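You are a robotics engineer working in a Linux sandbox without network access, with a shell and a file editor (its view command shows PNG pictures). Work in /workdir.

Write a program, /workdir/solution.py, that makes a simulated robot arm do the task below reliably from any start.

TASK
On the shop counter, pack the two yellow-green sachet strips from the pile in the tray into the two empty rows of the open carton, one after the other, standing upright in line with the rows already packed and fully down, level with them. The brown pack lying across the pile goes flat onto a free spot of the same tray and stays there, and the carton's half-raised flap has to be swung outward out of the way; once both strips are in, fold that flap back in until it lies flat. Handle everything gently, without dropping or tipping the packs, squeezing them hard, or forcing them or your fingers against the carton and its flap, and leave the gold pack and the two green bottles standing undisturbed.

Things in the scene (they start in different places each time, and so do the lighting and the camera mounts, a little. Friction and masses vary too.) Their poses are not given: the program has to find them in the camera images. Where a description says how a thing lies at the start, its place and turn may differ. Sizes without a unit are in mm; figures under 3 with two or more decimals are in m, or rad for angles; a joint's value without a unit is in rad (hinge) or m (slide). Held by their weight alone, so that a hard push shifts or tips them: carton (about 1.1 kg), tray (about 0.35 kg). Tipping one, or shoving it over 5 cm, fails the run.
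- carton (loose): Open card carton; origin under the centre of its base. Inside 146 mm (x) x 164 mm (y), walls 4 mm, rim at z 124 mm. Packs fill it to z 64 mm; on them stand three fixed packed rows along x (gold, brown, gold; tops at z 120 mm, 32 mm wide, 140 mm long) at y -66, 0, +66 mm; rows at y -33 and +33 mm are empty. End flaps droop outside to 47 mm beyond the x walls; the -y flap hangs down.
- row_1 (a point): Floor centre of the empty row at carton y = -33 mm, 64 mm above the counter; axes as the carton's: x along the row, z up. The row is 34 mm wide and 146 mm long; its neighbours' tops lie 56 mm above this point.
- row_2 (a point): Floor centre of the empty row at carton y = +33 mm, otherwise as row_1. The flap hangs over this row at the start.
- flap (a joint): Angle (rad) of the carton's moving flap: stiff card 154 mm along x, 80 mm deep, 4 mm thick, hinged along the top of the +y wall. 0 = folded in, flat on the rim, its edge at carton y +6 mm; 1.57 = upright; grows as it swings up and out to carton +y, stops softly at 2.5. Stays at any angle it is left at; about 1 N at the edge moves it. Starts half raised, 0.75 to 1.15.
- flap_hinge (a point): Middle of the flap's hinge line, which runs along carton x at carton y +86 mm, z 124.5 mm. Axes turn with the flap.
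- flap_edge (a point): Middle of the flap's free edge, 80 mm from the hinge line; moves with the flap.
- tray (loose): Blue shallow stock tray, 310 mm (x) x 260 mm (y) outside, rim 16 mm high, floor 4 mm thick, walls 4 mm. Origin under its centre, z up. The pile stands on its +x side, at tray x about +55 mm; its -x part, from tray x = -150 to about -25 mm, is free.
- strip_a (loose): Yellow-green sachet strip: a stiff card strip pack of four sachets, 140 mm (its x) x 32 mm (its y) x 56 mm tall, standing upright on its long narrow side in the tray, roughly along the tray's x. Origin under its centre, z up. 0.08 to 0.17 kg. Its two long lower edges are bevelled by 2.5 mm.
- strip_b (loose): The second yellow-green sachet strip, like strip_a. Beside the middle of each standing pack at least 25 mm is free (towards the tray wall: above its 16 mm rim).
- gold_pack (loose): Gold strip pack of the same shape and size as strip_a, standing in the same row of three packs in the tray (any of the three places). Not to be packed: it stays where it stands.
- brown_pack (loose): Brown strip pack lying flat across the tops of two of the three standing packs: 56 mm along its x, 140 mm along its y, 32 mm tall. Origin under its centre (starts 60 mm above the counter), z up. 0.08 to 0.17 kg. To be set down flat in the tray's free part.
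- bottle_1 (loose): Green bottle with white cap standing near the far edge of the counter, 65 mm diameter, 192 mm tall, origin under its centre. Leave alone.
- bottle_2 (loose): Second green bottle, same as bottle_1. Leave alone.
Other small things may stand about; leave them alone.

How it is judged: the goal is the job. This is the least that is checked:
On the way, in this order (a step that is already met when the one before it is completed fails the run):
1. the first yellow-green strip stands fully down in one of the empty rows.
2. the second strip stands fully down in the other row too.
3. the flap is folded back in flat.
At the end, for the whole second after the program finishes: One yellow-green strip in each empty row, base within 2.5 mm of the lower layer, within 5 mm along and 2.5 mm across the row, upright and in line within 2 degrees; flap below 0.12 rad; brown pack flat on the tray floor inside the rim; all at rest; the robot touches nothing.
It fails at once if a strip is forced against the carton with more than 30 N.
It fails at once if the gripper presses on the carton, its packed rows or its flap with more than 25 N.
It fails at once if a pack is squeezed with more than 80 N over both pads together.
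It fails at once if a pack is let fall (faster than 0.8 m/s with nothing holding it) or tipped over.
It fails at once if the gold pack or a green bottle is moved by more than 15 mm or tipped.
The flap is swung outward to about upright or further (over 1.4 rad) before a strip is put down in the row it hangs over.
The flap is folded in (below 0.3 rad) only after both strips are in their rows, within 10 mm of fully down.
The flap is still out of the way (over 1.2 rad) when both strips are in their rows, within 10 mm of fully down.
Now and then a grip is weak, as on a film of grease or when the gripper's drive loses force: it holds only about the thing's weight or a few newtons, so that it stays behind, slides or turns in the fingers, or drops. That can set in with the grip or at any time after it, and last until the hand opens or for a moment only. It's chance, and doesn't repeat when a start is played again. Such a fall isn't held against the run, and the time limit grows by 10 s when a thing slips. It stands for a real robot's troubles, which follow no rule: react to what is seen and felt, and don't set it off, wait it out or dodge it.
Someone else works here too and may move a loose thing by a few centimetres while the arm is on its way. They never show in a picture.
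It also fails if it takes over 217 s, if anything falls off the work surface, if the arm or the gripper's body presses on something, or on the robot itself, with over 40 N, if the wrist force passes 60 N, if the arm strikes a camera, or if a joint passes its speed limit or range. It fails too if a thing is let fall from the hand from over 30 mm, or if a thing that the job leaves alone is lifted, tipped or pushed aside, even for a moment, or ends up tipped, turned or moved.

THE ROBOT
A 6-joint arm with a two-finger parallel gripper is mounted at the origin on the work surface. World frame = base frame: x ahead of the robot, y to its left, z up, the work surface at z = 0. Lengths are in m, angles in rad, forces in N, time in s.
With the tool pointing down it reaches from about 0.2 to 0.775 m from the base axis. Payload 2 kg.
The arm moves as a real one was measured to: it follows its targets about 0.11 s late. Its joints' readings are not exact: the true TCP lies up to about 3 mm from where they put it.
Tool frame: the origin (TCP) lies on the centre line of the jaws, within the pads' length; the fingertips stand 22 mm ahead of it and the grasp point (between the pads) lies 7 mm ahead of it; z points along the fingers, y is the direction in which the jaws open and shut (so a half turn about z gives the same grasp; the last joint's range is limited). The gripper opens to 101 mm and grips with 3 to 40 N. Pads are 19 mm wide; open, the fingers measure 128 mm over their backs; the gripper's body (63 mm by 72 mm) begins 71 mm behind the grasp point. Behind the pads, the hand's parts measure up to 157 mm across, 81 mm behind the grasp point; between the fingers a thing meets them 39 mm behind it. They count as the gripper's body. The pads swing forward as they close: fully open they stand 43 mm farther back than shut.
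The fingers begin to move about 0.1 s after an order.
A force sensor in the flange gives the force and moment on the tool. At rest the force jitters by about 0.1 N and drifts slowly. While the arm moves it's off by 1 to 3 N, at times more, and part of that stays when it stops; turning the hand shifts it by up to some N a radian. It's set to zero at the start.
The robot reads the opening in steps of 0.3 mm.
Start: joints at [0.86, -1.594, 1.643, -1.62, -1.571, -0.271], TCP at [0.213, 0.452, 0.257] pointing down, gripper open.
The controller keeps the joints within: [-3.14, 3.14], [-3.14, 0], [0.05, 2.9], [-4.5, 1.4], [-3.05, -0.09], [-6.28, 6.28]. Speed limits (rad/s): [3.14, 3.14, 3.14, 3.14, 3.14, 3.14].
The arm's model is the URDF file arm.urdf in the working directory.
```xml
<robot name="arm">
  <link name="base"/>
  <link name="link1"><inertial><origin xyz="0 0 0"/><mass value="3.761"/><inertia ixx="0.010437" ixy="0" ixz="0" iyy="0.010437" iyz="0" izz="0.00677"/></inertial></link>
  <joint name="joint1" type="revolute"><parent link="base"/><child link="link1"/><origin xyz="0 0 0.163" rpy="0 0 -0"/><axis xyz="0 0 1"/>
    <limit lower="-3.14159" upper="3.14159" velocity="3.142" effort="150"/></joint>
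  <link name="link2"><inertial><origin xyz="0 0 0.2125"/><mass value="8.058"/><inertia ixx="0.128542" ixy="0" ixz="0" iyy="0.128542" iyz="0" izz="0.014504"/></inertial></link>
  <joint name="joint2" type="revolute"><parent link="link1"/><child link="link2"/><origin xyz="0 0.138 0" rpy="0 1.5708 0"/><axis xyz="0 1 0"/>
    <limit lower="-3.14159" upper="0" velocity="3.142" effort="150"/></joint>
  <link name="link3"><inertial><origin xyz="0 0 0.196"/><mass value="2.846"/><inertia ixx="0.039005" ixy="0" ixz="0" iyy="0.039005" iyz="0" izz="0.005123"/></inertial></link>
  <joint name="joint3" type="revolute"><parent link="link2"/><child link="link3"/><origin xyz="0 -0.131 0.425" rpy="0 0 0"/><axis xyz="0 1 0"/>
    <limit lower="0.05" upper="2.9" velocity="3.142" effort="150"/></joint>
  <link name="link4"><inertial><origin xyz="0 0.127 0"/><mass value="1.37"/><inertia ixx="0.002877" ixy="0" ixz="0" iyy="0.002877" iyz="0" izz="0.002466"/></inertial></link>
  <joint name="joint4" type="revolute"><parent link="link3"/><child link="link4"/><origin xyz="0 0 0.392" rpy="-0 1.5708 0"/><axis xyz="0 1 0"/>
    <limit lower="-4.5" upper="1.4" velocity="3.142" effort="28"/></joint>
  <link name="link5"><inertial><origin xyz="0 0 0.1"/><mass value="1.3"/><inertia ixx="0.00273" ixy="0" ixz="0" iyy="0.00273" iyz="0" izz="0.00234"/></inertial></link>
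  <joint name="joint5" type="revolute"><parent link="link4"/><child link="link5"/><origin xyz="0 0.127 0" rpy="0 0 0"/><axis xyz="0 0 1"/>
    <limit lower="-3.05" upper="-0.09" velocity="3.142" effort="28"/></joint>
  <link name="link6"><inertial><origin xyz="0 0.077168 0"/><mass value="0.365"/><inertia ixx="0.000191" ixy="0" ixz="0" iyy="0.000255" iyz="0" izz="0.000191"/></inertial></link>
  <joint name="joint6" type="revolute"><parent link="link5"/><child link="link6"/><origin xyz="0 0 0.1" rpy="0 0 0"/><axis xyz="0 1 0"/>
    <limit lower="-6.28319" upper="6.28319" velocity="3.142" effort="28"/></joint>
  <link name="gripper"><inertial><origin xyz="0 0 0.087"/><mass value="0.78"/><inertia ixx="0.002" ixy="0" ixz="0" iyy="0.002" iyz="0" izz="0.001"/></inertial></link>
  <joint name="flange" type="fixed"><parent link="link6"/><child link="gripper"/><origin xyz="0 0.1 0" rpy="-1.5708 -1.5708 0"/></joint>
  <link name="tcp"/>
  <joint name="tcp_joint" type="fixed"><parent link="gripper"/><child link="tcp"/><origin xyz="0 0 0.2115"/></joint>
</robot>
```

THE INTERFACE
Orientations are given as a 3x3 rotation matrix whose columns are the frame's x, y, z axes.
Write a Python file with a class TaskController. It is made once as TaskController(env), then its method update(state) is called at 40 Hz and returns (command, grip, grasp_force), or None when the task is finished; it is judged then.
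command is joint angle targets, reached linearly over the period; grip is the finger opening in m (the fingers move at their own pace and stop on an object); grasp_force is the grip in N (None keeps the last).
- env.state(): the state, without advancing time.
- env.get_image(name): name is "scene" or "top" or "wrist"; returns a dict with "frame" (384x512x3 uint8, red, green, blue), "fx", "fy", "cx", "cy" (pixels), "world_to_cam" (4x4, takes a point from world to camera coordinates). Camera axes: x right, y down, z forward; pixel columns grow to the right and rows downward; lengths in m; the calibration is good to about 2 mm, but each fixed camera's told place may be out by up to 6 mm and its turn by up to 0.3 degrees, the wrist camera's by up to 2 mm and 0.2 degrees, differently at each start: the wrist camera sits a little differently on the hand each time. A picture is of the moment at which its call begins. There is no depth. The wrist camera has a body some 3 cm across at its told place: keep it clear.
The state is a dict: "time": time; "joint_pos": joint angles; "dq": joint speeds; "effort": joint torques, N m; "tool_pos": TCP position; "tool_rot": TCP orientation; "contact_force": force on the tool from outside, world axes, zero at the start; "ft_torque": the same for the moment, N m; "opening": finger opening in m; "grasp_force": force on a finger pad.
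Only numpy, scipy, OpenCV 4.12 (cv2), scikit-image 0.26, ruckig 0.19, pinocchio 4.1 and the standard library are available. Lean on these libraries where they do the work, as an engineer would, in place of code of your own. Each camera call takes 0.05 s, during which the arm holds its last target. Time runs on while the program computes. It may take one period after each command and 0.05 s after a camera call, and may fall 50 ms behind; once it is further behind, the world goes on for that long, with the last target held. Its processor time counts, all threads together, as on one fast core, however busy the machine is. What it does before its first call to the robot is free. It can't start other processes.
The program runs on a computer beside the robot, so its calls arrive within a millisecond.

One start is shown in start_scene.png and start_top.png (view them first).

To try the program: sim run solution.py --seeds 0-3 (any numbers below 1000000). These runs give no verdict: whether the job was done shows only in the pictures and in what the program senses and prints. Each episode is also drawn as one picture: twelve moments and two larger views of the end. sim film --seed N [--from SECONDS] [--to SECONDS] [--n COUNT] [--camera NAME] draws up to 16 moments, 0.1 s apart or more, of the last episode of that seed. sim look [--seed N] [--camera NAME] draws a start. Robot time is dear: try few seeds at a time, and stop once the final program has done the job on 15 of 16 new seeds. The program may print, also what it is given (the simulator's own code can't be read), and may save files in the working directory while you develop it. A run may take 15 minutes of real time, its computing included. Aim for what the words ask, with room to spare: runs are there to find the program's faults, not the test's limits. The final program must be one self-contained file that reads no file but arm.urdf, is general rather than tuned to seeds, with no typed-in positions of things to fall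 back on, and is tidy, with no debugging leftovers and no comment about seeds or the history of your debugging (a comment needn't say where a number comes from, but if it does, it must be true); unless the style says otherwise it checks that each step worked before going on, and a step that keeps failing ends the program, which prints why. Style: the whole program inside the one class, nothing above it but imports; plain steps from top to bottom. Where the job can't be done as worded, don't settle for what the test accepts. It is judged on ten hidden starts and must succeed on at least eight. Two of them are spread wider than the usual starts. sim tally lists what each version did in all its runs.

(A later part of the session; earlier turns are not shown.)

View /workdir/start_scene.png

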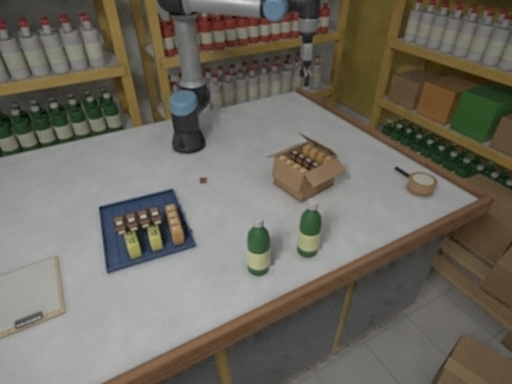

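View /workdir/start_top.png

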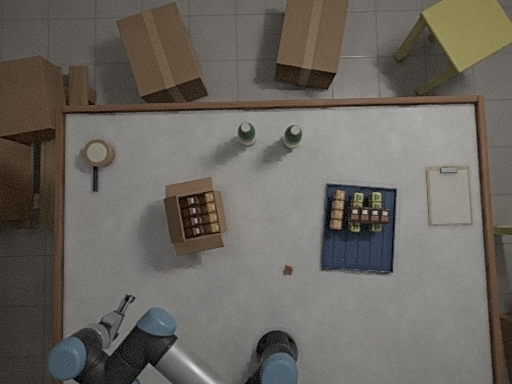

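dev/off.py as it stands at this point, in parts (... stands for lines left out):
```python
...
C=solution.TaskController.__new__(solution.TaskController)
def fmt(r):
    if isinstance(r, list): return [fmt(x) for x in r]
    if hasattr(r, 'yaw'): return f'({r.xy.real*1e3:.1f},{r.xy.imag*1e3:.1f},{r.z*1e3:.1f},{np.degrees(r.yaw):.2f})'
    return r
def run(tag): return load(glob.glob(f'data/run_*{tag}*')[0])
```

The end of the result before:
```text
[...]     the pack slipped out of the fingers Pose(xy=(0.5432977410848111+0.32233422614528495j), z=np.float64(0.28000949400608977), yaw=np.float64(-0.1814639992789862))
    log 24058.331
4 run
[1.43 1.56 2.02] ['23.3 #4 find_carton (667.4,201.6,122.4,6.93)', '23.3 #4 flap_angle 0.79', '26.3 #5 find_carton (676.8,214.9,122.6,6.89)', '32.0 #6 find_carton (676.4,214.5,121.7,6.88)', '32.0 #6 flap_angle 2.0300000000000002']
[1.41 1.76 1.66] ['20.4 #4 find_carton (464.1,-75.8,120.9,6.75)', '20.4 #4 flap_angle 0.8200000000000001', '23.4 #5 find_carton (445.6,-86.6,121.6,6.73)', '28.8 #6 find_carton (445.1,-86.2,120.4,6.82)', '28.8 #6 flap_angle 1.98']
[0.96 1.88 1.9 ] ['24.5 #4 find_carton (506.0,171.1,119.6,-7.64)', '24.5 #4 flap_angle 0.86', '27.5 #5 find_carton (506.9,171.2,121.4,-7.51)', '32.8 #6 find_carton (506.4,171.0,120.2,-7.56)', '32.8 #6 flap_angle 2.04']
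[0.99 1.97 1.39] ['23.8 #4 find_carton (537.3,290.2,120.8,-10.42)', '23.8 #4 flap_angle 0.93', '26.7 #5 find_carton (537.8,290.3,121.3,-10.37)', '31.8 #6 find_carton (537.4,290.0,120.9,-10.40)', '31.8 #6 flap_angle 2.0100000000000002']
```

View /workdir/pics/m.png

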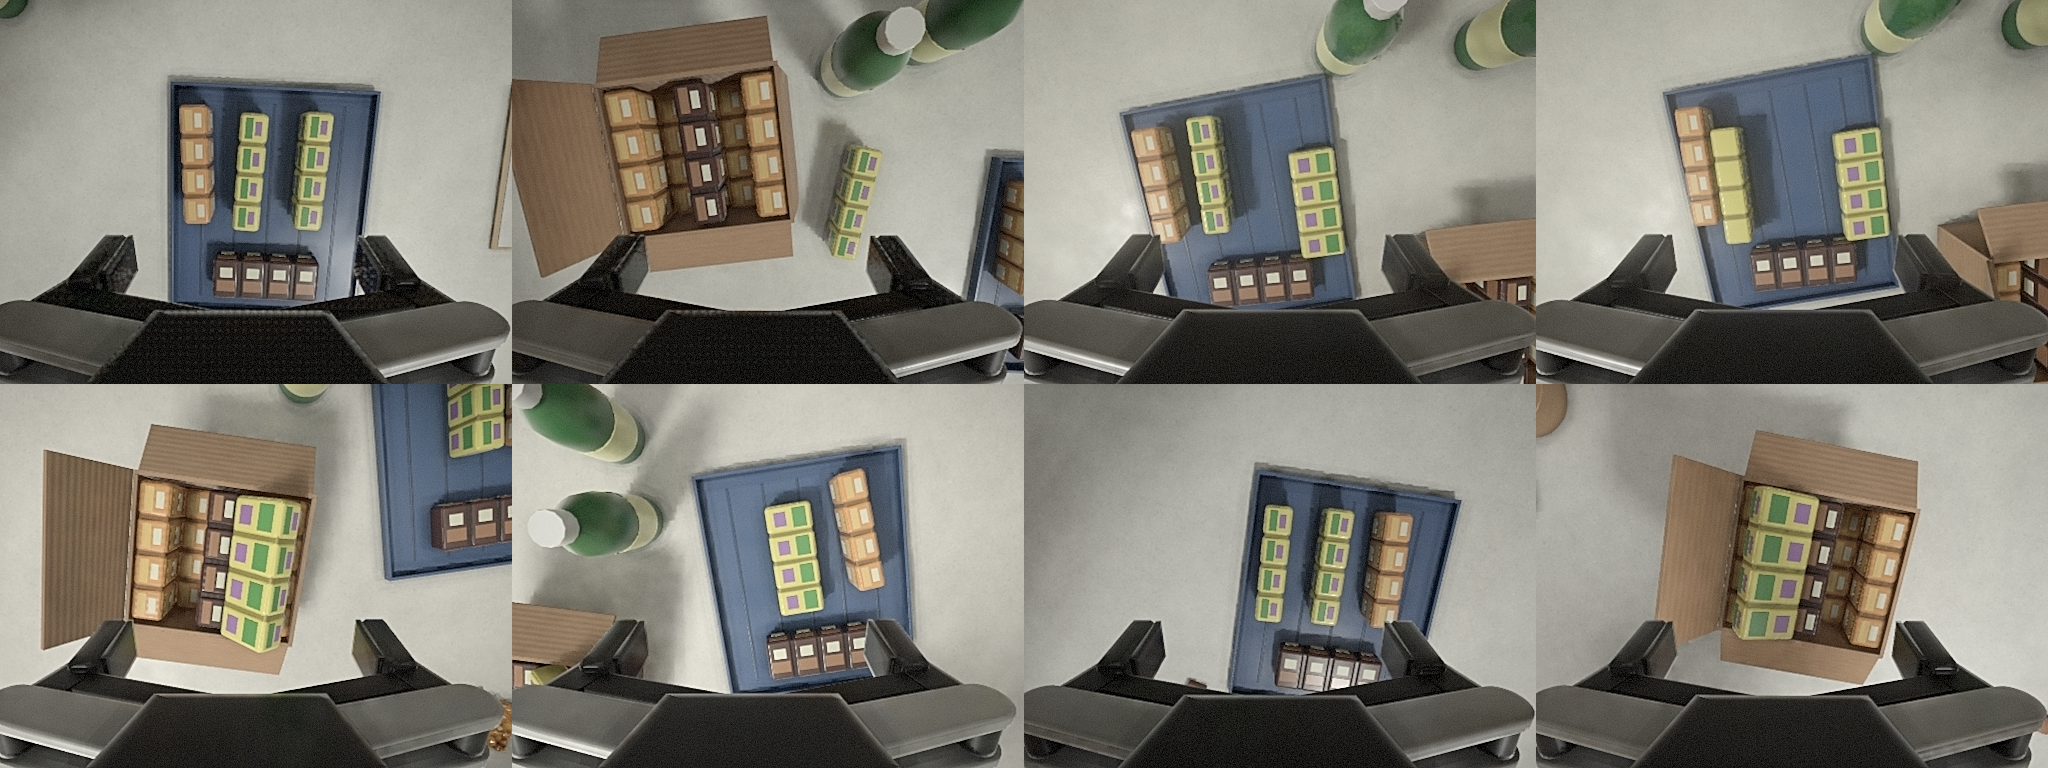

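```bash
cd /workdir; python dev/show.py 24080.022 1 | grep -v settle | tail -32
```

```bash
cd /workdir; cat > solution.py <<'E'
from collections import namedtuple
from itertools import combinations

import cv2
import numpy as np
import pinocchio as pin
import ruckig
from scipy.optimize import least_squares


class TaskController:
    """Lays the brown pack aside, opens the flap, packs both strips and folds the flap in.

    Each step is a generator that yields once per control period. Places on the counter are
    complex numbers x + iy. Packs and carton are located by the labels on their sachets.
    """

    DT = 0.025

    # A pack's z is that of its upper face, the carton's that of its packed rows' tops.
    # A pack's yaw is along its length; its width is that of the face it shows upward.
    Pose = namedtuple("Pose", "xy z yaw width leaning", defaults=(None, False))
    Grip = namedtuple("Grip", "width taken_at")

    LENGTH, NARROW, WIDE = 0.140, 0.032, 0.056
    SACHETS = 0.035 * np.array([-1.5, -0.5, 0.5, 1.5])
    # Each sachet has a band this far left of a face's centre line and a label as far right.
    LABEL_OFFSET = {NARROW: 0.0053, WIDE: 0.0094}

    PACKED_ROWS, EMPTY_ROWS, ROW_TOP = (-0.066, 0.0, 0.066), (-0.033, 0.033), 0.120
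    HINGE_Y, HINGE_Z, FLAP_DEPTH, CARD = 0.086, 0.1245, 0.080, 0.004
    FLAP_OPEN, FLAP_CLEAR = 2.05, 1.75
    TRAY_HALF, TRAY_FLOOR, TRAY_RIM, TRAY_WALL = (0.155, 0.130), 0.004, 0.016, 0.004
    TRAY_FREE_X = -0.094

    FINGER, PAD_LENGTH, SQUEEZE = 0.0135, 0.030, 18.0
    GRIP_DEPTH = {NARROW: 0.014, WIDE: 0.020}
    TRAVEL_Z = 0.28  # a held strip clears the upright flap and the bottles
    LOOK_AHEAD = -0.17  # hand pitch that points the wrist camera more nearly straight down
    SIDESTEPS = (0, -0.015 - 0.01j, -0.03 - 0.03j, 0.02, -0.02 + 0.02j)  # viewpoint for each try

    class Setback(Exception):
        """A step did not work out and may be tried again."""

    def __init__(self, env):
        self.model = pin.buildModelFromUrdf("arm.urdf")
        self.data = self.model.createData()
        self.tcp = self.model.getFrameId("tcp")
        self.env = env
        self.state = env.state()
        hand = self.hand()
        self.target = np.array([hand.xy.real, hand.xy.imag, hand.z, hand.yaw, 0.0])  # x y z yaw pitch
        self.q = np.array(self.state["joint_pos"])
        self.opening = 0.1
        self.rest_force = np.zeros(3)
        self.sidestep = 0
        self.held = self.lost_at = None
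        self.tray_xy = self.carton_xy = self.bare_xy = None
        self.tray = self.carton = self.flap = self.free_rows = None
        self.steps = self.job()

    def update(self, state):
        self.state = state
        try:
            if self.held and state["opening"] < self.held.width - 0.005:
                self.held, self.lost_at = None, self.hand().xy
                self.steps.throw(self.Setback("the pack slipped out of the fingers"))
            else:
                next(self.steps)
        except StopIteration:
            return None
        except RuntimeError as why:
            print(f"Stopped at {state['time']:.1f} s: {why}")
            return None
        return self.q, self.opening, self.SQUEEZE

    # ---------------------------------------------------------------- the job

    def job(self):
        self.tray_xy, self.carton_xy, self.bare_xy = self.survey()
        yield from self.repeat("laying the brown pack aside", self.lay_brown_aside)
        yield from self.repeat("opening the flap", self.open_flap)
        yield from self.repeat("packing the first strip", self.pack_strip, 1)
        yield from self.repeat("packing the second strip", self.pack_strip, 0)
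        yield from self.repeat("folding the flap in", self.close_flap)
        print(f"Done at {self.state['time']:.1f} s")

    def repeat(self, name, step, *args):
        for self.sidestep in self.SIDESTEPS:
            try:
                if self.held:
                    yield from self.put_back()
                return (yield from step(*args))
            except self.Setback as why:
                print(f"{self.state['time']:.1f} s, {name}: {why}")
        if self.held:
            yield from self.put_back()
        raise RuntimeError(f"{name} failed {len(self.SIDESTEPS)} times")

    def expect(self, condition, otherwise):
        if not condition:
            raise self.Setback(otherwise)

    # ---------------------------------------------------------------- the brown pack

    def lay_brown_aside(self):
        brown = yield from self.view_tray()
        if self.lies_aside(brown):
            return
        brown = yield from self.pick(brown, self.find_brown, heading=np.pi / 2)
        above_base = self.target[2] - brown.z + self.NARROW
        over_pile = max(self.target[2], self.TRAY_FLOOR + self.WIDE + above_base) + 0.012
        yield from self.move(z=over_pile, speed=0.05)
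        yield from self.move(self.to_world(self.tray, self.TRAY_FREE_X), speed=0.12,
                             yaw=self.nearest(self.tray.yaw + np.pi / 2, self.target[3]))
        yield from self.set_down(self.TRAY_FLOOR + above_base)
        brown = yield from self.view_tray()
        self.expect(self.lies_aside(brown), "it does not lie flat in the tray's free part")

    def lies_aside(self, brown):
        corners = (self.LENGTH * np.array([-1, 1]) + self.WIDE * np.array([[-1j], [1j]])) / 2
        corners = self.to_local(self.tray, self.to_world(brown, corners))
        inside_x, inside_y = np.array(self.TRAY_HALF) - self.TRAY_WALL
        return (abs(brown.z - self.TRAY_FLOOR - self.NARROW) < 0.006 and corners.real.max() < -0.02
                and corners.real.min() > -inside_x and abs(corners.imag).max() < inside_y)

    # ---------------------------------------------------------------- the flap

    def open_flap(self):
        self.opening = 0.0
        yield from self.view_carton()
        if self.flap > self.FLAP_CLEAR:
            return
        start = self.flap - 0.15
        yield from self.reach_beside_flap(start, side=-1)
        # The carton may have been moved while the hand came down.
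        self.carton = self.find_carton((yield from self.look())) or self.carton
        yield from self.swing_flap(start, self.FLAP_OPEN, side=-1)
        yield from self.follow([self.flap_push(self.FLAP_OPEN, side=-1, gap=0.008)], 0.08)
        yield from self.view_carton()
        self.expect(self.flap > self.FLAP_CLEAR, f"it stands at {self.flap:.2f} rad")

    def close_flap(self):
        yield from self.fingers(0.0)
        yield from self.view_carton()
        start = min(self.flap + 0.1, 2.5)
        yield from self.reach_beside_flap(start, side=1)
        yield from self.swing_flap(start, 0.12, side=1)
        flat = self.hinge_z() + self.CARD + self.tip(0.0)
        yield from self.settle()
        yield from self.move(z=flat - 0.003, speed=0.004, limit=3)
        yield from self.view_carton(across=-0.05)
        self.expect(self.flap < 0.1, f"it stands at {self.flap:.2f} rad")

    def reach_beside_flap(self, angle, side):
        pose = self.flap_push(angle, side, gap=0.015)
        yield from self.travel(complex(*pose[:2]), *pose[3:])
        yield from self.settle()
        self.expect(not (yield from self.follow([pose], 0.08, limit=7)), "the fingers met something")

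    def swing_flap(self, start, end, side):
        path = [self.flap_push(angle, side) for angle in np.linspace(start, end, 40)]
        self.expect(not (yield from self.follow(path, 0.045, limit=9)), "it resists")

    def flap_push(self, angle, side, gap=0.0):
        """Hand pose with the shut fingers at the flap's inner (side -1) or outer (side 1) face."""
        ray = -np.exp(-1j * angle)  # from hinge to edge, as carton y + iz
        root = self.HINGE_Y + 1j * self.hinge_z() - (1j * self.CARD * ray if side > 0 else 0)
        lean = side * (angle - np.pi / 2)
        if lean > 0:
            # The edge bears on the finger's back. The finger rises faster, or friction would jam it.
            touch = root + self.FLAP_DEPTH * ray - 1j * np.interp(lean, [0.3, 0.95], [0.013, 0.024])
        else:
            touch = root + (self.FLAP_DEPTH - 0.013) * ray
        xy = self.to_world(self.carton, 1j * (touch.real + side * (self.FINGER + gap)))
        pitch = np.interp(angle, [1.2, 2.1], [0, self.LOOK_AHEAD])  # gains reach beyond the carton
        return [xy.real, xy.imag, touch.imag + self.tip(0.0), self.nearest(self.carton.yaw), pitch]

    def hinge_z(self):
        return self.carton.z - self.ROW_TOP + self.HINGE_Z

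    # ---------------------------------------------------------------- the strips

    def pack_strip(self, rows_left):
        if self.sidestep:  # a strip lost on the last try may have gone in, or struck the flap
            yield from self.check_rows()
        if len(self.free_rows) <= rows_left:
            return
        if self.flap < self.FLAP_CLEAR:
            yield from self.open_flap()
        strip = yield from self.search_strip()
        strip = yield from self.pick(strip, self.find_strips)
        if strip.width == self.WIDE or strip.leaning:
            strip = yield from self.set_upright(strip)
            strip = yield from self.pick(strip, self.find_strips, heading=self.target[3])
            self.expect(strip.width == self.NARROW, "the fallen strip does not stand upright")
        strip = self.find_held((yield from self.look()), strip)
        self.expect(strip, "the strip is not seen in the fingers")
        yield from self.insert(self.relative(self.hand(), strip), self.free_rows[0])
        self.lost_at = None
        yield from self.check_rows()
        self.expect(len(self.free_rows) <= rows_left, "the strip does not stand fully down in its row")

    def search_strip(self):
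        """The loose strip nearest to where one was lost, or else the one nearest to the carton."""
        self.opening = 0.1
        for spot in filter(None, (self.lost_at, self.tray.xy)):
            yield from self.travel(spot + self.sidestep, self.nearest(self.tray.yaw), self.LOOK_AHEAD)
            strips = [s for s in self.find_strips((yield from self.look())) if not self.row_of(s)]
            if strips:
                return min(strips, key=lambda s: (s.width == self.NARROW and s.z < self.ROW_TOP,
                                                  abs(s.xy - (self.lost_at or self.carton.xy))))
        raise self.Setback("no loose strip is seen")

    def insert(self, in_hand, row):
        yield from self.move(z=self.target[2] + 0.012, speed=0.04)
        yield from self.travel(self.to_world(self.carton, 1j * row), self.nearest(self.carton.yaw), speed=0.22)
        yield from self.move(z=self.carton.z + self.WIDE - in_hand.z + 0.018, speed=0.15)
        for _ in range(4):
            strip, error = yield from self.line_up(in_hand, row)
            if error < 0.001:
                break
        self.expect(error < 0.001, "the strip does not line up with the row")
        entering = self.target[2] + self.carton.z + self.WIDE - strip.z
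        lowest = self.carton.z + self.tip(self.NARROW) + 0.002
        yield from self.settle()
        for z, speed in ((entering + 0.007, 0.02), (entering - 0.004, 0.006), (lowest + 0.003, 0.02)):
            self.expect(not (yield from self.move(z=z, speed=speed, limit=6)), "the strip catches on the carton")
        yield from self.move(z=lowest, speed=0.004, limit=4)
        yield from self.let_slide()

    def line_up(self, in_hand, row):
        """Measures strip and carton in one picture, so that the camera's mounting error cancels."""
        pic = yield from self.look()
        hand = self.hand()
        strip = self.find_held(pic, self.compose(hand, in_hand))
        self.expect(strip, "the strip is not seen in the fingers")
        now = self.relative(hand, strip)
        self.expect(abs(now.xy - in_hand.xy) < 0.0012 and abs(now.z - in_hand.z) < 0.008,
                    "the strip has shifted in the fingers")
        carton = self.find_carton(pic)
        self.expect(carton, "the carton is not seen")
        self.carton = carton
        turn = self.nearest(carton.yaw - strip.yaw)
        shift = self.to_world(carton, 1j * row) + (hand.xy - strip.xy) * np.exp(1j * turn) - hand.xy
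        yield from self.move(complex(*self.target[:2]) + shift, yaw=self.target[3] + turn, speed=0.15)
        return strip, abs(shift) + abs(turn) * self.LENGTH / 2

    def let_slide(self):
        """The fingers do not fit into the row: eases the grip until the strip slides down between the pads."""
        self.held = None
        self.opening = self.state["opening"] - 0.0002
        while self.state["grasp_force"] > 0.1 and self.opening < self.NARROW + 0.002:
            self.opening += self.DT * (0.0007 if self.state["grasp_force"] > 2.8 else 0.00006)
            yield
        yield from self.fingers(self.NARROW + 0.008)

    def check_rows(self):
        """Notes which rows are filled, after pressing lightly on any strip that stands proud."""
        proud = yield from self.view_carton()
        for strip in proud:
            yield from self.fingers(0.0)
            yield from self.move(strip.xy)
            yield from self.move(z=strip.z + self.tip(0.0) + 0.008, speed=0.15)
            yield from self.settle()
            yield from self.move(z=self.carton.z + self.tip(0.0) - 0.002, speed=0.004, limit=6)
        if proud:
            yield from self.view_carton()

    def row_of(self, strip):
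        place = self.relative(self.carton, strip)
        for row in self.EMPTY_ROWS:
            if abs(place.xy.real) < 0.008 and abs(place.xy.imag - row) < 0.005 and -0.01 < place.z < 0.016:
                return row
        return None

    # ---------------------------------------------------------------- a fallen strip

    def set_upright(self, strip):
        """Takes the held strip to bare counter. If it lies on its side, stands it on end, then on its base."""
        self.expect(self.bare_xy, "there is no bare counter to stand the fallen strip up on")
        self.lost_at = self.bare_xy
        yaw = np.angle(self.bare_xy) - np.pi / 4  # the hand's low poses then lean towards the robot
        turn = np.angle(np.exp(1j * (yaw - strip.yaw)))
        height = self.NARROW + self.WIDE - strip.width
        above_base = self.target[2] - strip.z + height
        yield from self.travel(self.bare_xy, self.target[3] + turn, speed=0.2)
        yield from self.set_down(above_base, doubt=0.02)
        strip = yield from self.hover(strip._replace(xy=self.bare_xy, z=height, yaw=yaw), self.find_strips, yaw)
        if strip.width == self.NARROW:
            return strip
        yaw += np.angle(np.exp(1j * (strip.yaw - yaw)))
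        along, to_top = np.exp(1j * yaw), 1j * np.exp(1j * yaw)
        ground, off_centre, inset = strip.z - self.NARROW, 0.035, 0.010
        on_end = ground + self.LENGTH / 2 + off_centre
        xy = strip.xy - off_centre * along
        yield from self.quarter_turn(xy, strip.z - inset, on_end, yaw, -np.pi / 4, self.WIDE)
        xy += (self.WIDE / 2 - inset) * to_top - (self.NARROW / 2 - inset) * along
        yield from self.quarter_turn(xy, on_end, ground + self.WIDE - inset, yaw + np.pi / 2, np.pi / 4, self.NARROW)
        yield from self.move(z=0.15)
        return self.Pose(xy + off_centre * to_top, ground + self.WIDE, yaw + np.pi / 2, self.NARROW)

    def quarter_turn(self, xy, from_z, to_z, yaw, pitch, width):
        """Grips with the pads' centres at xy, from_z, reverses the hand's pitch and lets go at xy, to_z."""
        ahead = self.tip(width) - self.PAD_LENGTH / 2
        lean, rise = ahead * np.sin(pitch) * np.exp(1j * yaw), ahead * np.cos(pitch)
        self.opening = width + 0.014
        yield from self.move(z=0.19)
        yield from self.move(xy + lean, yaw=yaw, pitch=pitch)
        yield from self.move(z=from_z + rise + 0.06)
        yield from self.settle()
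        self.expect(not (yield from self.move(z=from_z + rise, speed=0.035, limit=5)), "the fingers met something")
        yield from self.close_on(width)
        yield from self.move(z=0.14, speed=0.12)
        yield from self.move(xy - lean, pitch=-pitch, speed=0.22)
        yield from self.set_down(to_z + rise)

    # ---------------------------------------------------------------- picking and placing

    def hover(self, pack, find, heading):
        """Brings the open fingers just above the pack, following it if it was moved, and measures it there."""
        for _ in range(4):
            self.opening = pack.width + (0.010 if pack.width == self.NARROW else 0.018)
            yield from self.move(pack.xy, yaw=self.nearest(pack.yaw, heading), pitch=0.0)
            yield from self.move(z=pack.z + 0.025 + self.tip(self.opening))
            seen = min(find((yield from self.look())), key=lambda s: abs(s.xy - pack.xy), default=None)
            self.expect(seen and abs(seen.xy - pack.xy) < 0.06, "the pack is not seen from close by")
            if abs(seen.xy - pack.xy) < 0.005 and abs(seen.z - pack.z) < 0.01 and seen.width == pack.width:
                return seen
            pack, heading = seen, self.target[3]
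        raise self.Setback("the pack's place is unsure")

    def pick(self, pack, find, heading=0.0):
        pack = yield from self.hover(pack, find, heading)
        yield from self.move(pack.xy, yaw=self.nearest(pack.yaw, self.target[3]))
        yield from self.settle()
        level = pack.z + self.tip(self.opening)
        deep = pack.z - self.GRIP_DEPTH[pack.width] + self.tip(pack.width)
        for z, speed in ((level + 0.004, 0.03), (level - 0.004, 0.008), (deep, 0.015)):
            self.expect(not (yield from self.move(z=z, speed=speed, limit=5)), "the fingers met something")
        yield from self.close_on(pack.width)
        return pack

    def close_on(self, width):
        wide_open = self.opening
        for self.opening in np.arange(wide_open, width - 0.002, -0.03 * self.DT):
            yield
        yield from self.fingers(width - 0.012)
        if not -0.003 < self.state["opening"] - width < 0.15 * width or self.state["grasp_force"] < 0.3:
            yield from self.fingers(wide_open)
            raise self.Setback("the fingers did not close on the pack")
        self.held = self.Grip(width, self.target)

    def set_down(self, z, doubt=0.006):
        """Lowers the held pack until it touches down, expected at hand height z, and lets go."""
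        yield from self.move(z=min(self.target[2], z + 0.06), speed=0.15)
        yield from self.settle()
        for goal, speed, limit in ((z + doubt, 0.03, 6), (z + 0.005, 0.01, 5), (z - 0.007, 0.004, 3)):
            if (yield from self.move(z=goal, speed=speed, limit=limit)):
                break
        width, self.held = self.held.width, None
        yield from self.fingers(width + 0.012)
        yield from self.move(z=self.target[2] + 0.04, speed=0.1)

    def put_back(self):
        x, y, z, yaw, pitch = self.held.taken_at
        if abs(complex(*self.target[:2]) - complex(x, y)) > 0.002:
            yield from self.travel(complex(x, y), yaw, pitch, speed=0.2)
        yield from self.set_down(z, doubt=min(0.02, self.target[2] - z))

    # ---------------------------------------------------------------- looking

    def look(self):
        yield from self.settle()
        return self.env.get_image("wrist")

    def view_tray(self):
        """Measures the tray and returns the brown pack's pose."""
        xy, yaw = (self.tray.xy, self.nearest(self.tray.yaw)) if self.tray else (self.tray_xy, 0.0)
        yield from self.move(z=self.TRAVEL_Z)
        self.opening = 0.1
        yield from self.travel(xy + self.sidestep, yaw, self.LOOK_AHEAD)
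        pic = yield from self.look()
        tray, browns = self.find_tray(pic), self.find_brown(pic)
        self.expect(tray, "the tray is not seen")
        self.expect(browns, "the brown pack is not seen")
        brown = min(browns, key=lambda b: abs(b.xy - tray.xy))
        towards_pile = self.tray.yaw if self.tray else np.angle(brown.xy - tray.xy)
        self.tray = tray._replace(yaw=self.nearest(tray.yaw, towards_pile))
        return brown

    def view_carton(self, across=0.0):
        """Measures the carton, its flap and its free rows, and returns the strips that stand proud in a row."""
        xy, yaw = self.carton_xy, 0.0
        if self.carton:
            xy, yaw = self.to_world(self.carton, 1j * across), self.nearest(self.carton.yaw)
        yield from self.travel(xy + self.sidestep - 0.03 * np.exp(1j * yaw), yaw)
        pic = yield from self.look()
        carton = self.find_carton(pic)
        self.expect(carton, "the carton is not seen")
        self.carton = carton
        self.flap = self.flap_angle(pic)
        strips = [s for s in self.find_strips(pic) if self.row_of(s)]
        filled = [self.row_of(s) for s in strips if s.z < carton.z + 0.002]
        self.free_rows = [row for row in self.EMPTY_ROWS if row not in filled]
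        return [s for s in strips if self.row_of(s) in self.free_rows]

    # ---------------------------------------------------------------- finding things in pictures

    def survey(self):
        """Rough places of the tray, the carton and the largest bare patch of counter, from the top camera."""
        pic = self.env.get_image("top")
        tint = self.blueness(pic)
        red, green, _ = cv2.split(cv2.GaussianBlur(np.float32(pic["frame"]), (0, 0), 1.5))
        ground = self.to_plane(pic, *np.indices(tint.shape)[::-1], 0.0)
        near = (abs(ground) < 0.92) & (ground.real > 0.15)

        def largest(mask, z):
            mask = cv2.morphologyEx(np.uint8(mask), cv2.MORPH_CLOSE, np.ones((5, 5)))
            mask = cv2.morphologyEx(mask, cv2.MORPH_OPEN, np.ones((3, 3)))
            outlines = cv2.findContours(mask, cv2.RETR_EXTERNAL, cv2.CHAIN_APPROX_NONE)[0]
            if not outlines:
                raise RuntimeError("the top camera does not show both the tray and the carton")
            hull = cv2.convexHull(max(outlines, key=cv2.contourArea))
            area = cv2.fillConvexPoly(np.zeros_like(mask), hull, 1) > 0
            return self.to_plane(pic, *cv2.minAreaRect(hull)[0], z), area

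        tray_xy, tray = largest(near & (tint > 0.1), self.TRAY_RIM)
        carton_xy, _ = largest(near & ~tray & (tint < -0.15) & (red > 1.06 * green), self.HINGE_Z)
        bare = (abs(tint) < 0.12) & (np.hypot(*np.gradient(np.log(green + 1))) < 0.06)
        room = cv2.distanceTransform(np.uint8(bare), cv2.DIST_L2, 5) * np.median(abs(np.diff(ground)))
        room[(abs(abs(ground) - 0.48) > 0.06) | (ground.real < 0.1) | (abs(ground - carton_xy) < 0.33)] = 0
        return tray_xy, carton_xy, ground.flat[room.argmax()] if room.max() > 0.13 else None

    def find_tray(self, pic):
        blue = cv2.morphologyEx(np.uint8(self.blueness(pic) > 0.11), cv2.MORPH_OPEN, np.ones((3, 3)))
        outlines = cv2.findContours(blue, cv2.RETR_EXTERNAL, cv2.CHAIN_APPROX_NONE)[0]
        outlines = [o[:, 0] for o in outlines if cv2.contourArea(o) > 1500]
        if not outlines:
            return None
        rim = self.to_plane(pic, *np.vstack(outlines).T, self.TRAY_RIM)
        centre, _, turn = cv2.minAreaRect(np.float32([rim.real, rim.imag]).T)

        def off_rim(pose):
            local = (rim - complex(*pose[:2])) * np.exp(-1j * pose[2])
            return np.maximum(abs(local.real) - self.TRAY_HALF[0], abs(local.imag) - self.TRAY_HALF[1])

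        best = min((least_squares(off_rim, [*centre, np.radians(t)], loss="cauchy", f_scale=0.003)
                    for t in (turn, turn + 90)), key=lambda fit: fit.cost)
        return self.Pose(complex(*best.x[:2]), 0.0, best.x[2]) if np.mean(abs(best.fun) < 0.005) > 0.5 else None

    def find_brown(self, pic):
        z, offset = 0.065, self.LABEL_OFFSET[self.WIDE]
        rows = [self.band_on_left(pic, row, z, offset)
                for row in self.rows(self.labels(pic, "white", z, 0.0145), 0.3) if self.on_brown(pic, row, z)]
        packs = [self.fit(pic, self.SACHETS - 1j * offset, row, z)._replace(width=self.WIDE) for row in rows]
        return [pack for pack in packs if pack.z < self.ROW_TOP - 0.01]

    def find_strips(self, pic):
        z, faces = 0.08, []
        bands = self.labels(pic, "green", z, 0.011, 0.7)
        for row in self.rows(self.labels(pic, "purple", z, 0.010, 0.7), 0.6):
            step = (row[3] - row[0]) / 3 / np.diff(self.SACHETS)[0]
            hit, beside = self.match(row, bands, 0.021 * abs(step))
            if hit.sum() < 3:
                continue
            gaps = (beside - row[hit]) / step
            if np.ptp(gaps.imag) > 0.004:
                continue
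            width = self.WIDE if abs(gaps.imag.mean()) > 0.0138 else self.NARROW
            model = np.sign(gaps.imag.mean()) * self.SACHETS - 1j * self.LABEL_OFFSET[width]
            model, seen = np.r_[model, model.conj()[hit]], np.r_[row, beside]
            faces.append(self.fit_leaning(pic, model, seen, z)._replace(width=width))
        # A strip's side shows labels too: of two neighbouring faces keep the higher.
        return [f for f in faces if not any(abs(g.xy - f.xy) < 0.045 and g.z > f.z for g in faces)]

    def find_held(self, pic, guess):
        model, seen = [], []
        for colour, side in (("purple", -1j), ("green", 1j)):
            spots = self.SACHETS + side * self.LABEL_OFFSET[self.NARROW]
            hit, points = self.match(self.to_world(guess, spots), self.labels(pic, colour, guess.z, 0.008, 0.15), 0.006)
            model += list(spots[hit])
            seen += list(points)
        return self.fit(pic, np.array(model), np.array(seen), guess.z) if len(seen) >= 4 else None

    def find_carton(self, pic):
        """Tries the last known pose and each whole row of labels, and keeps the pose that explains most labels."""
        z, offset, last = self.ROW_TOP, self.LABEL_OFFSET[self.NARROW], self.carton
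        seen = self.labels(pic, "white", z, 0.0083, 0.25)
        model = self.SACHETS + 1j * (np.array(self.PACKED_ROWS)[:, None] - offset)
        guesses = [last] if last else []
        for row in self.rows(seen, 0.04):
            brown = self.on_brown(pic, row, z)
            if last:
                row = row if ((row[3] - row[0]) * np.exp(-1j * last.yaw)).real > 0 else row[::-1]
            elif brown:
                row = self.band_on_left(pic, row, z, offset)
            else:
                continue
            guesses += [self.fit(pic, m, row, z) for m in (model[1:2] if brown else model[::2])]
        spots = model.ravel()
        matches = [self.match(self.to_world(guess, spots), seen, 0.004) for guess in guesses]
        matches = [(hit, points) for hit, points in matches if hit.sum() >= 4 and np.ptp(spots[hit].imag) > 0.03]
        if not matches:
            return None
        hit, points = max(matches, key=lambda m: m[0].sum())
        return self.fit(pic, spots[hit], points, z)

    def flap_angle(self, pic):
        """The angle at which the flap would cover the band of plain card that is seen beside the hinge."""
        across = np.arange(-0.02, 0.22, 0.0005)
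        lines = self.to_world(self.carton, np.linspace(-0.045, 0.045, 31) + 1j * across[:, None])
        colours = cv2.blur(self.colour(pic, lines, self.hinge_z()), (1, 3))
        hue, sat, val = cv2.split(cv2.cvtColor(np.float32(colours / 255), cv2.COLOR_RGB2HSV))
        brownish = ((hue > 14) & (hue < 42) & (sat > 0.22)).mean(1) > 0.9
        plain = np.percentile(abs(val[:, 2:] - val[:, :-2]), 90, axis=1) < 0.14 * val.mean(1)
        foot, eye_z = self.eye(pic)
        eye_y, eye_z = self.to_local(self.carton, foot).imag, eye_z - self.hinge_z()
        angles = np.arange(0, 2.55, 0.01)
        section = np.array([0, self.FLAP_DEPTH, -1j * self.CARD, self.FLAP_DEPTH - 1j * self.CARD])
        corners = -np.exp(-1j * angles[:, None]) * section
        seen_at = eye_y + (self.HINGE_Y + corners.real - eye_y) * eye_z / (eye_z - corners.imag)
        covered = (across > seen_at.min(1, keepdims=True)) & (across < seen_at.max(1, keepdims=True))
        return angles[np.argmax(covered @ np.where(brownish & plain, 1, -1))]

    def labels(self, pic, colour, z, width, slack=0.4):
        """Centres, on the level z, of the patches of that colour that have about a label's size."""
        frame = cv2.GaussianBlur(pic["frame"], (0, 0), 0.7)
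        redness = cv2.cvtColor(np.float32(frame) / 255, cv2.COLOR_RGB2LAB)[..., 1]
        channel = {"white": frame[..., 2], "purple": 128 + 3 * redness, "green": 128 - 3 * redness}[colour]
        size = np.array([0.024 if colour == "green" else 0.016, width])
        mser = cv2.MSER_create(delta=4, min_area=25, max_area=3000, max_variation=0.6)
        mser.setPass2Only(True)
        patches = []
        for pixels in mser.detectRegions(np.uint8(np.clip(channel, 0, 255)))[0]:
            red, green, blue = frame[pixels[:, 1], pixels[:, 0]].mean(0)
            if {"white": blue > 0.72 * red and green > 0.9 * red,
                "purple": red > green and blue > 0.93 * green,
                "green": green > 1.12 * red and green > 1.1 * blue}[colour]:
                points = self.to_plane(pic, *pixels.T, z)
                sides = np.sqrt(12 * abs(np.linalg.eigvalsh(np.cov(points.real, points.imag))))[::-1]
                misfit = abs(sides / size - 1)
                if misfit[0] < slack and misfit[1] < slack + 0.1:
                    patches.append((misfit.sum(), points.mean()))
        centres = []
        for _, centre in sorted(patches, key=lambda patch: patch[0]):
            if all(abs(centre - other) > 0.005 for other in centres):
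                centres.append(centre)
        return np.array(centres, complex)

    def rows(self, points, slack):
        """All sets of four points that lie in line at about the sachets' spacing."""
        for a, b in combinations(points, 2):
            if abs(abs(b - a) / np.ptp(self.SACHETS) - 1) < slack:
                hit, row = self.match(np.linspace(a, b, 4), points, 0.002 + 0.006 * slack)
                if hit.all() and abs(((row - a) / (b - a)).imag).max() < 0.015:
                    yield row

    def on_brown(self, pic, row, z):
        step = (row[3] - row[0]) / 3
        beside = self.colour(pic, np.r_[row + step / 3, row - step / 3], z)
        return np.median(beside[:, 0]) < 0.72 * np.median(self.colour(pic, row, z)[:, 0])

    def band_on_left(self, pic, row, z, offset):
        """Orders a brown pack's labels so that its tan band lies on their left."""
        left = 1.7j * offset * (row[3] - row[0]) / np.ptp(self.SACHETS)
        warmth = [np.median(self.colour(pic, row + side, z) @ [1, 0, -1]) for side in (left, -left)]
        return row if warmth[0] > warmth[1] else row[::-1]

    @staticmethod
    def match(expected, seen, tolerance):
        """Which expected points have a seen point near them, and those seen points."""
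        if not len(seen):
            return np.zeros(len(expected), bool), seen
        gaps = abs(expected[:, None] - seen)
        hit = gaps.min(1) < tolerance
        return hit, seen[gaps.argmin(1)[hit]]

    def fit(self, pic, model, seen, z):
        """Pose of a level pattern whose points are seen on the level z; its apparent size gives its height."""
        scale, origin = np.polyfit(model, seen, 1)
        foot, eye_z = self.eye(pic)
        return self.Pose(foot + (origin - foot) / abs(scale), eye_z - (eye_z - z) / abs(scale), np.angle(scale))

    def fit_leaning(self, pic, model, seen, z):
        """As fit, but lets one end be higher than the other if the picture plainly shows that."""
        level = self.fit(pic, model, seen, z)
        foot, eye_z = self.eye(pic)

        def misfit(pose):
            xy = complex(*pose[:2]) + (model.real * np.cos(pose[4]) + 1j * model.imag) * np.exp(1j * pose[3])
            error = foot + (xy - foot) * (eye_z - z) / (eye_z - pose[2] - model.real * np.sin(pose[4])) - seen
            return np.r_[error.real, error.imag]

        x, y, top, yaw, slope = least_squares(misfit, [level.xy.real, level.xy.imag, level.z, level.yaw, 0]).x
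        plainly = abs(slope) > 0.3 * (eye_z - level.z)  # a slope shows less from farther away
        return self.Pose(complex(x, y), top, yaw, leaning=True) if plainly else level

    @staticmethod
    def blueness(pic):
        """Blue against red, relative to the counter's own tint."""
        red, green, blue = cv2.split(cv2.GaussianBlur(np.float32(pic["frame"]), (0, 0), 1.0))
        tint = np.log((blue + 15) / (red + 15))
        return tint - np.median(tint[green > np.percentile(green, 70)])

    # ---------------------------------------------------------------- geometry

    @staticmethod
    def eye(pic):
        x, y, z = np.linalg.inv(pic["world_to_cam"])[:3, 3]
        return complex(x, y), z

    def to_plane(self, pic, u, v, z):
        """Where the rays through these pixels meet the level z."""
        foot, eye_z = self.eye(pic)
        a, b = (u - pic["cx"]) / pic["fx"], (v - pic["cy"]) / pic["fy"]
        dx, dy, dz = (r[0] * a + r[1] * b + r[2] for r in pic["world_to_cam"][:3, :3].T)
        return foot + (dx + 1j * dy) * (z - eye_z) / dz

    @staticmethod
    def colour(pic, xy, z):
        """The picture's colours at these places on the level z."""
        x, y, depth = (r[0] * xy.real + r[1] * xy.imag + r[2] * z + r[3] for r in pic["world_to_cam"][:3])
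        u, v = np.atleast_2d(pic["fx"] * x / depth + pic["cx"], pic["fy"] * y / depth + pic["cy"])
        values = cv2.remap(pic["frame"], np.float32(u), np.float32(v), cv2.INTER_LINEAR)
        return values.reshape(*np.shape(xy), 3).astype(float)

    @staticmethod
    def to_world(pose, local):
        return pose.xy + local * np.exp(1j * pose.yaw)

    @staticmethod
    def to_local(pose, xy):
        return (xy - pose.xy) * np.exp(-1j * pose.yaw)

    def relative(self, base, pose):
        return self.Pose(self.to_local(base, pose.xy), pose.z - base.z, pose.yaw - base.yaw)

    def compose(self, base, pose):
        return self.Pose(self.to_world(base, pose.xy), base.z + pose.z, base.yaw + pose.yaw)

    def hand(self):
        pos, rot = self.state["tool_pos"], self.state["tool_rot"]
        return self.Pose(complex(*pos[:2]), pos[2], np.arctan2(rot[1, 0], rot[0, 0]))

    @staticmethod
    def nearest(yaw, to=0.0):
        """The heading along the same line as yaw that is nearest to another heading."""
        return to + (yaw - to + np.pi / 2) % np.pi - np.pi / 2

    @staticmethod
    def tip(opening):
        """How far the fingertips stand ahead of the TCP; they swing on 55 mm links."""
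        return np.sqrt(0.055 ** 2 - (opening / 2 + 0.0034) ** 2) - 0.0329

    # ---------------------------------------------------------------- moving

    def wait(self, seconds):
        for _ in range(round(seconds / self.DT)):
            yield

    def settle(self):
        """Lets the arm catch up with its target, then takes the force reading as the zero for guarded moves."""
        yield from self.wait(0.25)
        forces = []
        for _ in range(4):
            yield
            forces.append(self.state["contact_force"])
        self.rest_force = np.mean(forces, axis=0)

    def fingers(self, opening):
        self.opening = opening
        yield from self.wait(0.3 + abs(self.state["opening"] - opening) / 0.22)

    def travel(self, xy, yaw, pitch=0.0, speed=0.3):
        yield from self.move(z=self.TRAVEL_Z, speed=speed)
        yield from self.move(xy, yaw=yaw, pitch=pitch, speed=speed)

    def move(self, xy=None, z=None, yaw=None, pitch=None, speed=0.3, limit=None):
        """A straight move that keeps whatever is not given."""
        x, y = (None, None) if xy is None else (xy.real, xy.imag)
        goal = [old if new is None else new for new, old in zip((x, y, z, yaw, pitch), self.target)]
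        return (yield from self.follow([goal], speed, limit))

    def follow(self, waypoints, speed, limit=None):
        """Moves through the waypoints. If the force changes by more than limit, backs off and returns True."""
        metres = np.array([1, 1, 1, 0.18, 0.25])
        poses, joints = [self.target], [self.q]
        for goal in np.array(waypoints):
            count = int(np.linalg.norm((goal - poses[-1]) * metres) / 0.004) + 2
            for pose in np.linspace(poses[-1], goal, count)[1:]:
                poses.append(pose)
                joints.append(self.solve(pose, joints[-1]))
        path = np.hstack([poses, joints])
        # A stretch counts as longer where a joint would otherwise pass 1.8 rad/s.
        lengths = np.maximum(np.linalg.norm(np.diff(poses, axis=0) * metres, axis=1),
                             abs(np.diff(joints, axis=0)).max(1) * speed / 1.8)
        along = np.r_[0, np.cumsum(lengths + 1e-9)]
        plan, profile = ruckig.InputParameter(1), ruckig.Trajectory(1)
        plan.current_position, plan.target_position = [0.0], [along[-1]]
        plan.max_velocity, plan.max_acceleration, plan.max_jerk = [speed], [0.8], [6.0]
        ruckig.Ruckig(1).calculate(plan, profile)
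        sent = [path[0]]
        for t in np.arange(self.DT, profile.duration + self.DT, self.DT):
            here = profile.at_time(min(t, profile.duration))[0][0]
            sent.append(np.array([np.interp(here, along, column) for column in path.T]))
            self.target, self.q = np.split(sent[-1], [5])
            yield
            if limit and np.linalg.norm(self.state["contact_force"] - self.rest_force) > limit:
                self.target, self.q = np.split(sent[max(len(sent) - 7, 0)], [5])  # the arm lags its target
                yield
                return True
        return False

    def solve(self, pose, q):
        """Joint angles near q that put the TCP at x, y, z, yaw, pitch; pitch 0 points straight down."""
        goal = pin.SE3(pin.rpy.rpyToMatrix(np.pi, pose[4], pose[3]), pose[:3])
        for _ in range(30):
            pin.framesForwardKinematics(self.model, self.data, q)
            error = pin.log6(self.data.oMf[self.tcp].actInv(goal)).vector
            if abs(error).max() < 1e-6:
                break
            q = q + np.linalg.solve(pin.computeFrameJacobian(self.model, self.data, q, self.tcp), error)
        in_range = (q > self.model.lowerPositionLimit).all() and (q < self.model.upperPositionLimit).all()
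        self.expect(abs(error).max() < 1e-6 and in_range, f"the arm cannot reach {np.round(pose[:3], 3)}")
        return q
E
sed -i "s/{np.degrees(r.yaw):.2f})'/{np.degrees(r.yaw):.2f}{\" W\" if r.width==.056 else \"\"}{\" LEAN\" if r.leaning else \"\"})'/" dev/off.py dev/wrap.py
python - <<'E'
import sys;sys.path.insert(0,'dev')
from off import *
import re
for t in ('24068.199','24080.022','24065.581','24058.331'):
    for p in run(t)['pics']:
        if 'job' in p['where'][:2] and p['cam']=='wrist': print(t,fmt(C.find_strips(p)))
# regression on ordinary pictures
n=0;T=[]
for f in sorted(glob.glob('data/run_23[4-9]*')):
    R=load(f)
    for note in R['notes']:
        m=re.match(r'\S+ #(\d+) find_strips (.*)',note)
        if m:
            t=time.time(); new=C.find_strips(R['pics'][int(m[1])]); T.append(time.time()-t); old=[eval(x) for x in eval(m[2])]; n+=1
            ok=all(any(abs(s.xy*1e3-complex(*o[:2]))<.6 and abs(s.z*1e3-o[2])<1.2 for s in new) for o in old) and not any(s.leaning or s.width>.04 for s in new)
            if not ok: print(f[-13:],m[1],R['pics'][int(m[1])]['where'][1:3],old,fmt(new))
print(n,max(T),np.mean(T))
top=run('22968.212')['pics'][0]
for f in sorted(glob.glob('pics/look_*'),key=lambda f:int(f.split('_')[1][:-4]))[3:]:
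    p={**top,'frame':cv2.imread(f)[...,::-1].copy()}
    class E: get_image=lambda n:p
    C.env=E; b=C.survey()[2]; print(b and np.round(b,2),end=' ')
E
```

```text
   9.8 lay_brown_aside/pick/fingers/wait             [626.93 218.21  85.48] F[-0.48 -0.12  3.51] o55.5 g18.5
  10.2 lay_brown_aside/move/follow                   [468.19 194.19  97.25] F[-0.23 -0.01  2.31] o55.2 g20.1
  12.6 lay_brown_aside/set_down/move/follow          [465.33 193.67  41.61] F[-5.   -1.06 28.43] o55.2 g22.4
  14.4 lay_brown_aside/set_down/fingers/wait         [465.26 193.68  43.12] F[-7.18 -1.16 36.79] o68.0 g0.0
  14.7 lay_brown_aside/set_down/move/follow          [465.45 193.69  70.92] F[-0.82  0.14  1.92] o68.0 g0.0
  15.3 lay_brown_aside/view_tray/move/follow         [465.47 193.69 276.9 ] F[-0.9   0.32  2.81] o68.0 g0.0
  16.5 lay_brown_aside/view_tray/travel/move/follow  [556.88 209.86 279.92] F[-1.5  -3.54  2.16] o99.8 g0.0
  18.4 open_flap/view_carton/travel/move/follow      [438.29 -71.55 280.  ] F[0.73 2.21 0.21] o-0.0 g0.0
  20.4 open_flap/reach_beside_flap/travel/move/follow [463.08 -80.57 279.92] F[ 0.51 -1.07 -0.05] o-0.0 g0.0
  21.4 open_flap/reach_beside_flap/follow            [464.66 -80.97 176.  ] F[0.7  0.43 1.25] o-0.0 g0.0
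  23.4 open_flap/swing_flap/follow                   [433.8   14.33 208.51] F[ 1.21 -1.76 -0.74] o-0.0 g0.4
  26.5 open_flap/follow                              [434.19  10.34 207.58] F[ 0.75 -0.24  0.92] o-0.0 g0.0
  26.9 open_flap/view_carton/travel/move/follow      [411.51 -88.18 279.96] F[ 0.13 -0.52 -1.95] o-0.0 g0.0
  28.8 travel/move/follow                            [556.9  208.2  279.92] F[-0.8  -2.47 -0.18] o99.8 g0.0
  30.9 move/follow                                   [619.13 176.02 104.26] F[ 1.36  0.81 -0.95] o45.9 g0.0
  33.2 move/follow                                   [619.55 176.13 102.27] F[-0.21 -0.04 -0.31] o45.9 g0.0
  33.8 move/follow                                   [619.92 176.18  68.12] F[-0.72  0.63 -0.04] o45.9 g0.0
  36.0                                               [619.95 176.17  67.07] F[-0.47  0.6  -0.25] o34.0 g0.0
  36.6 fingers/wait                                  [620.06 176.21  67.26] F[-0.58  0.51  1.93] o31.2 g17.1
  36.9 move/follow                                   [617.8  172.53 279.89] F[-0.38  0.28 -2.87] o27.5 g0.0
  38.6 move/follow/wait                              [610.96 160.63 280.02] F[ 0.77  1.21 -0.49] o20.0 g0.0
  39.1 move/follow                                   [616.37 170.44 280.06] F[-1.25  0.21 -0.78] o90.2 g0.0
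  40.1 travel/move/follow                            [560.52 209.08 280.21] F[ 1.77  0.35 -0.36] o99.8 g0.0
  41.4 move/follow                                   [612.64 248.9  103.54] F[-2.12 -0.71 -0.26] o45.9 g0.0
  43.7 move/follow                                   [613.37 248.95 101.42] F[-0.11  0.16 -0.23] o45.9 g0.0
  44.3 move/follow                                   [614.02 249.01  67.98] F[ 0.43 -0.03  0.89] o45.9 g0.0
  46.5                                               [614.03 249.04  66.93] F[0.07 0.09 0.68] o34.0 g0.0
  47.0 fingers/wait                                  [614.13 249.06  67.11] F[-0.58 -0.1   2.88] o31.2 g17.1
  47.4 move/follow                                   [595.52 216.43 279.95] F[ 0.16  0.21 -2.63] o27.5 g0.0
  49.3 move/follow/wait                              [581.73 192.54 280.01] F[-1.38 -1.97 -0.08] o20.0 g0.0
  49.8 move/follow                                   [592.11 210.99 280.03] F[ 0.42 -0.47  0.89] o90.2 g0.0
  50.9                                               [592.91 211.87 280.01] F[-0.11 -0.1  -0.03] o99.8 g0.0
```

```text
24068.199 ['(552.9,-246.2,61.1,-4.78)', '(554.2,-320.2,62.5,-4.32)']
24068.199 ['(610.9,39.9,59.5,-10.77)']
24080.022 ['(612.6,248.1,62.0,6.62)']
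24080.022 []
24065.581 ['(499.2,140.2,144.7,171.89 W)']
24065.581 []
24058.331 ['(477.5,-235.3,60.6,-6.94)', '(481.6,-165.9,60.9,-5.87)']
24058.331 []
23454.209.pkl 4 ['view_carton', 'open_flap'] [] ['(622.0,-127.6,8.2,170.08 W)']
23457.882.pkl 20 ['view_carton', 'close_flap'] [(577.0, 129.0, 118.4, -9.18)] ['(577.1,128.9,119.7,-9.04)']
23460.598.pkl 7 ['pick', 'pack_strip'] [(561.5, 123.5, 62.3, -7.88), (587.5, 259.6, 61.8, -9.01)] ['(584.4,268.5,49.5,-4.41 LEAN)', '(561.5,123.6,62.2,-7.89)']
23675.148.pkl 7 ['pick', 'pack_strip'] [(564.0, 404.6, 60.4, 10.88), (578.8, 266.4, 62.3, 6.17)] ['(578.6,266.4,62.0,6.26)', '(566.8,393.1,27.2,23.56 W LEAN)']
23854.942.pkl 4 ['view_carton', 'open_flap'] [(562.8, 80.9, 64.4, -8.83)] ['(562.9,81.1,64.1,-8.83)', '(566.1,131.5,46.5,18.62 W LEAN)', '(582.0,33.1,95.6,25.92 LEAN)']
124 0.09357404708862305 0.035266272483333465
(0.1-0.49j) (0.1-0.49j) (0.1-0.48j) (0.1-0.47j) (0.1-0.5j) (0.1-0.47j) (0.17-0.44j) (0.1-0.44j) (0.1-0.53j) (0.1-0.46j) (0.1-0.45j) (0.11-0.46j) (0.1-0.47j) (0.1-0.5j) (0.1-0.49j) (0.1-0.48j) (0.1-0.47j) (0.1-0.5j) (0.1-0.5j) (0.1-0.46j) (0.1-0.5j) (0.1-0.45j) (0.1-0.49j) (0.1-0.47j) (0.1-0.43j) (0.1-0.52j) (0.1-0.48j) (0.1-0.5j) (0.11-0.49j) (0.1-0.5j) (0.1-0.52j) (0.1-0.51j) (0.1-0.49j) (0.1-0.49j) (0.1-0.49j) (0.1-0.47j) (0.1-0.51j) (0.1-0.44j) (0.1-0.48j) (0.1-0.44j) (0.1-0.46j) (0.1-0.52j) (0.1-0.46j) (0.1-0.49j) (0.1-0.51j) (0.1-0.53j) (0.12-0.47j) (0.1-0.49j) (0.1-0.47j) (0.1-0.49j) (0.1-0.47j) (0.1-0.48j)
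```

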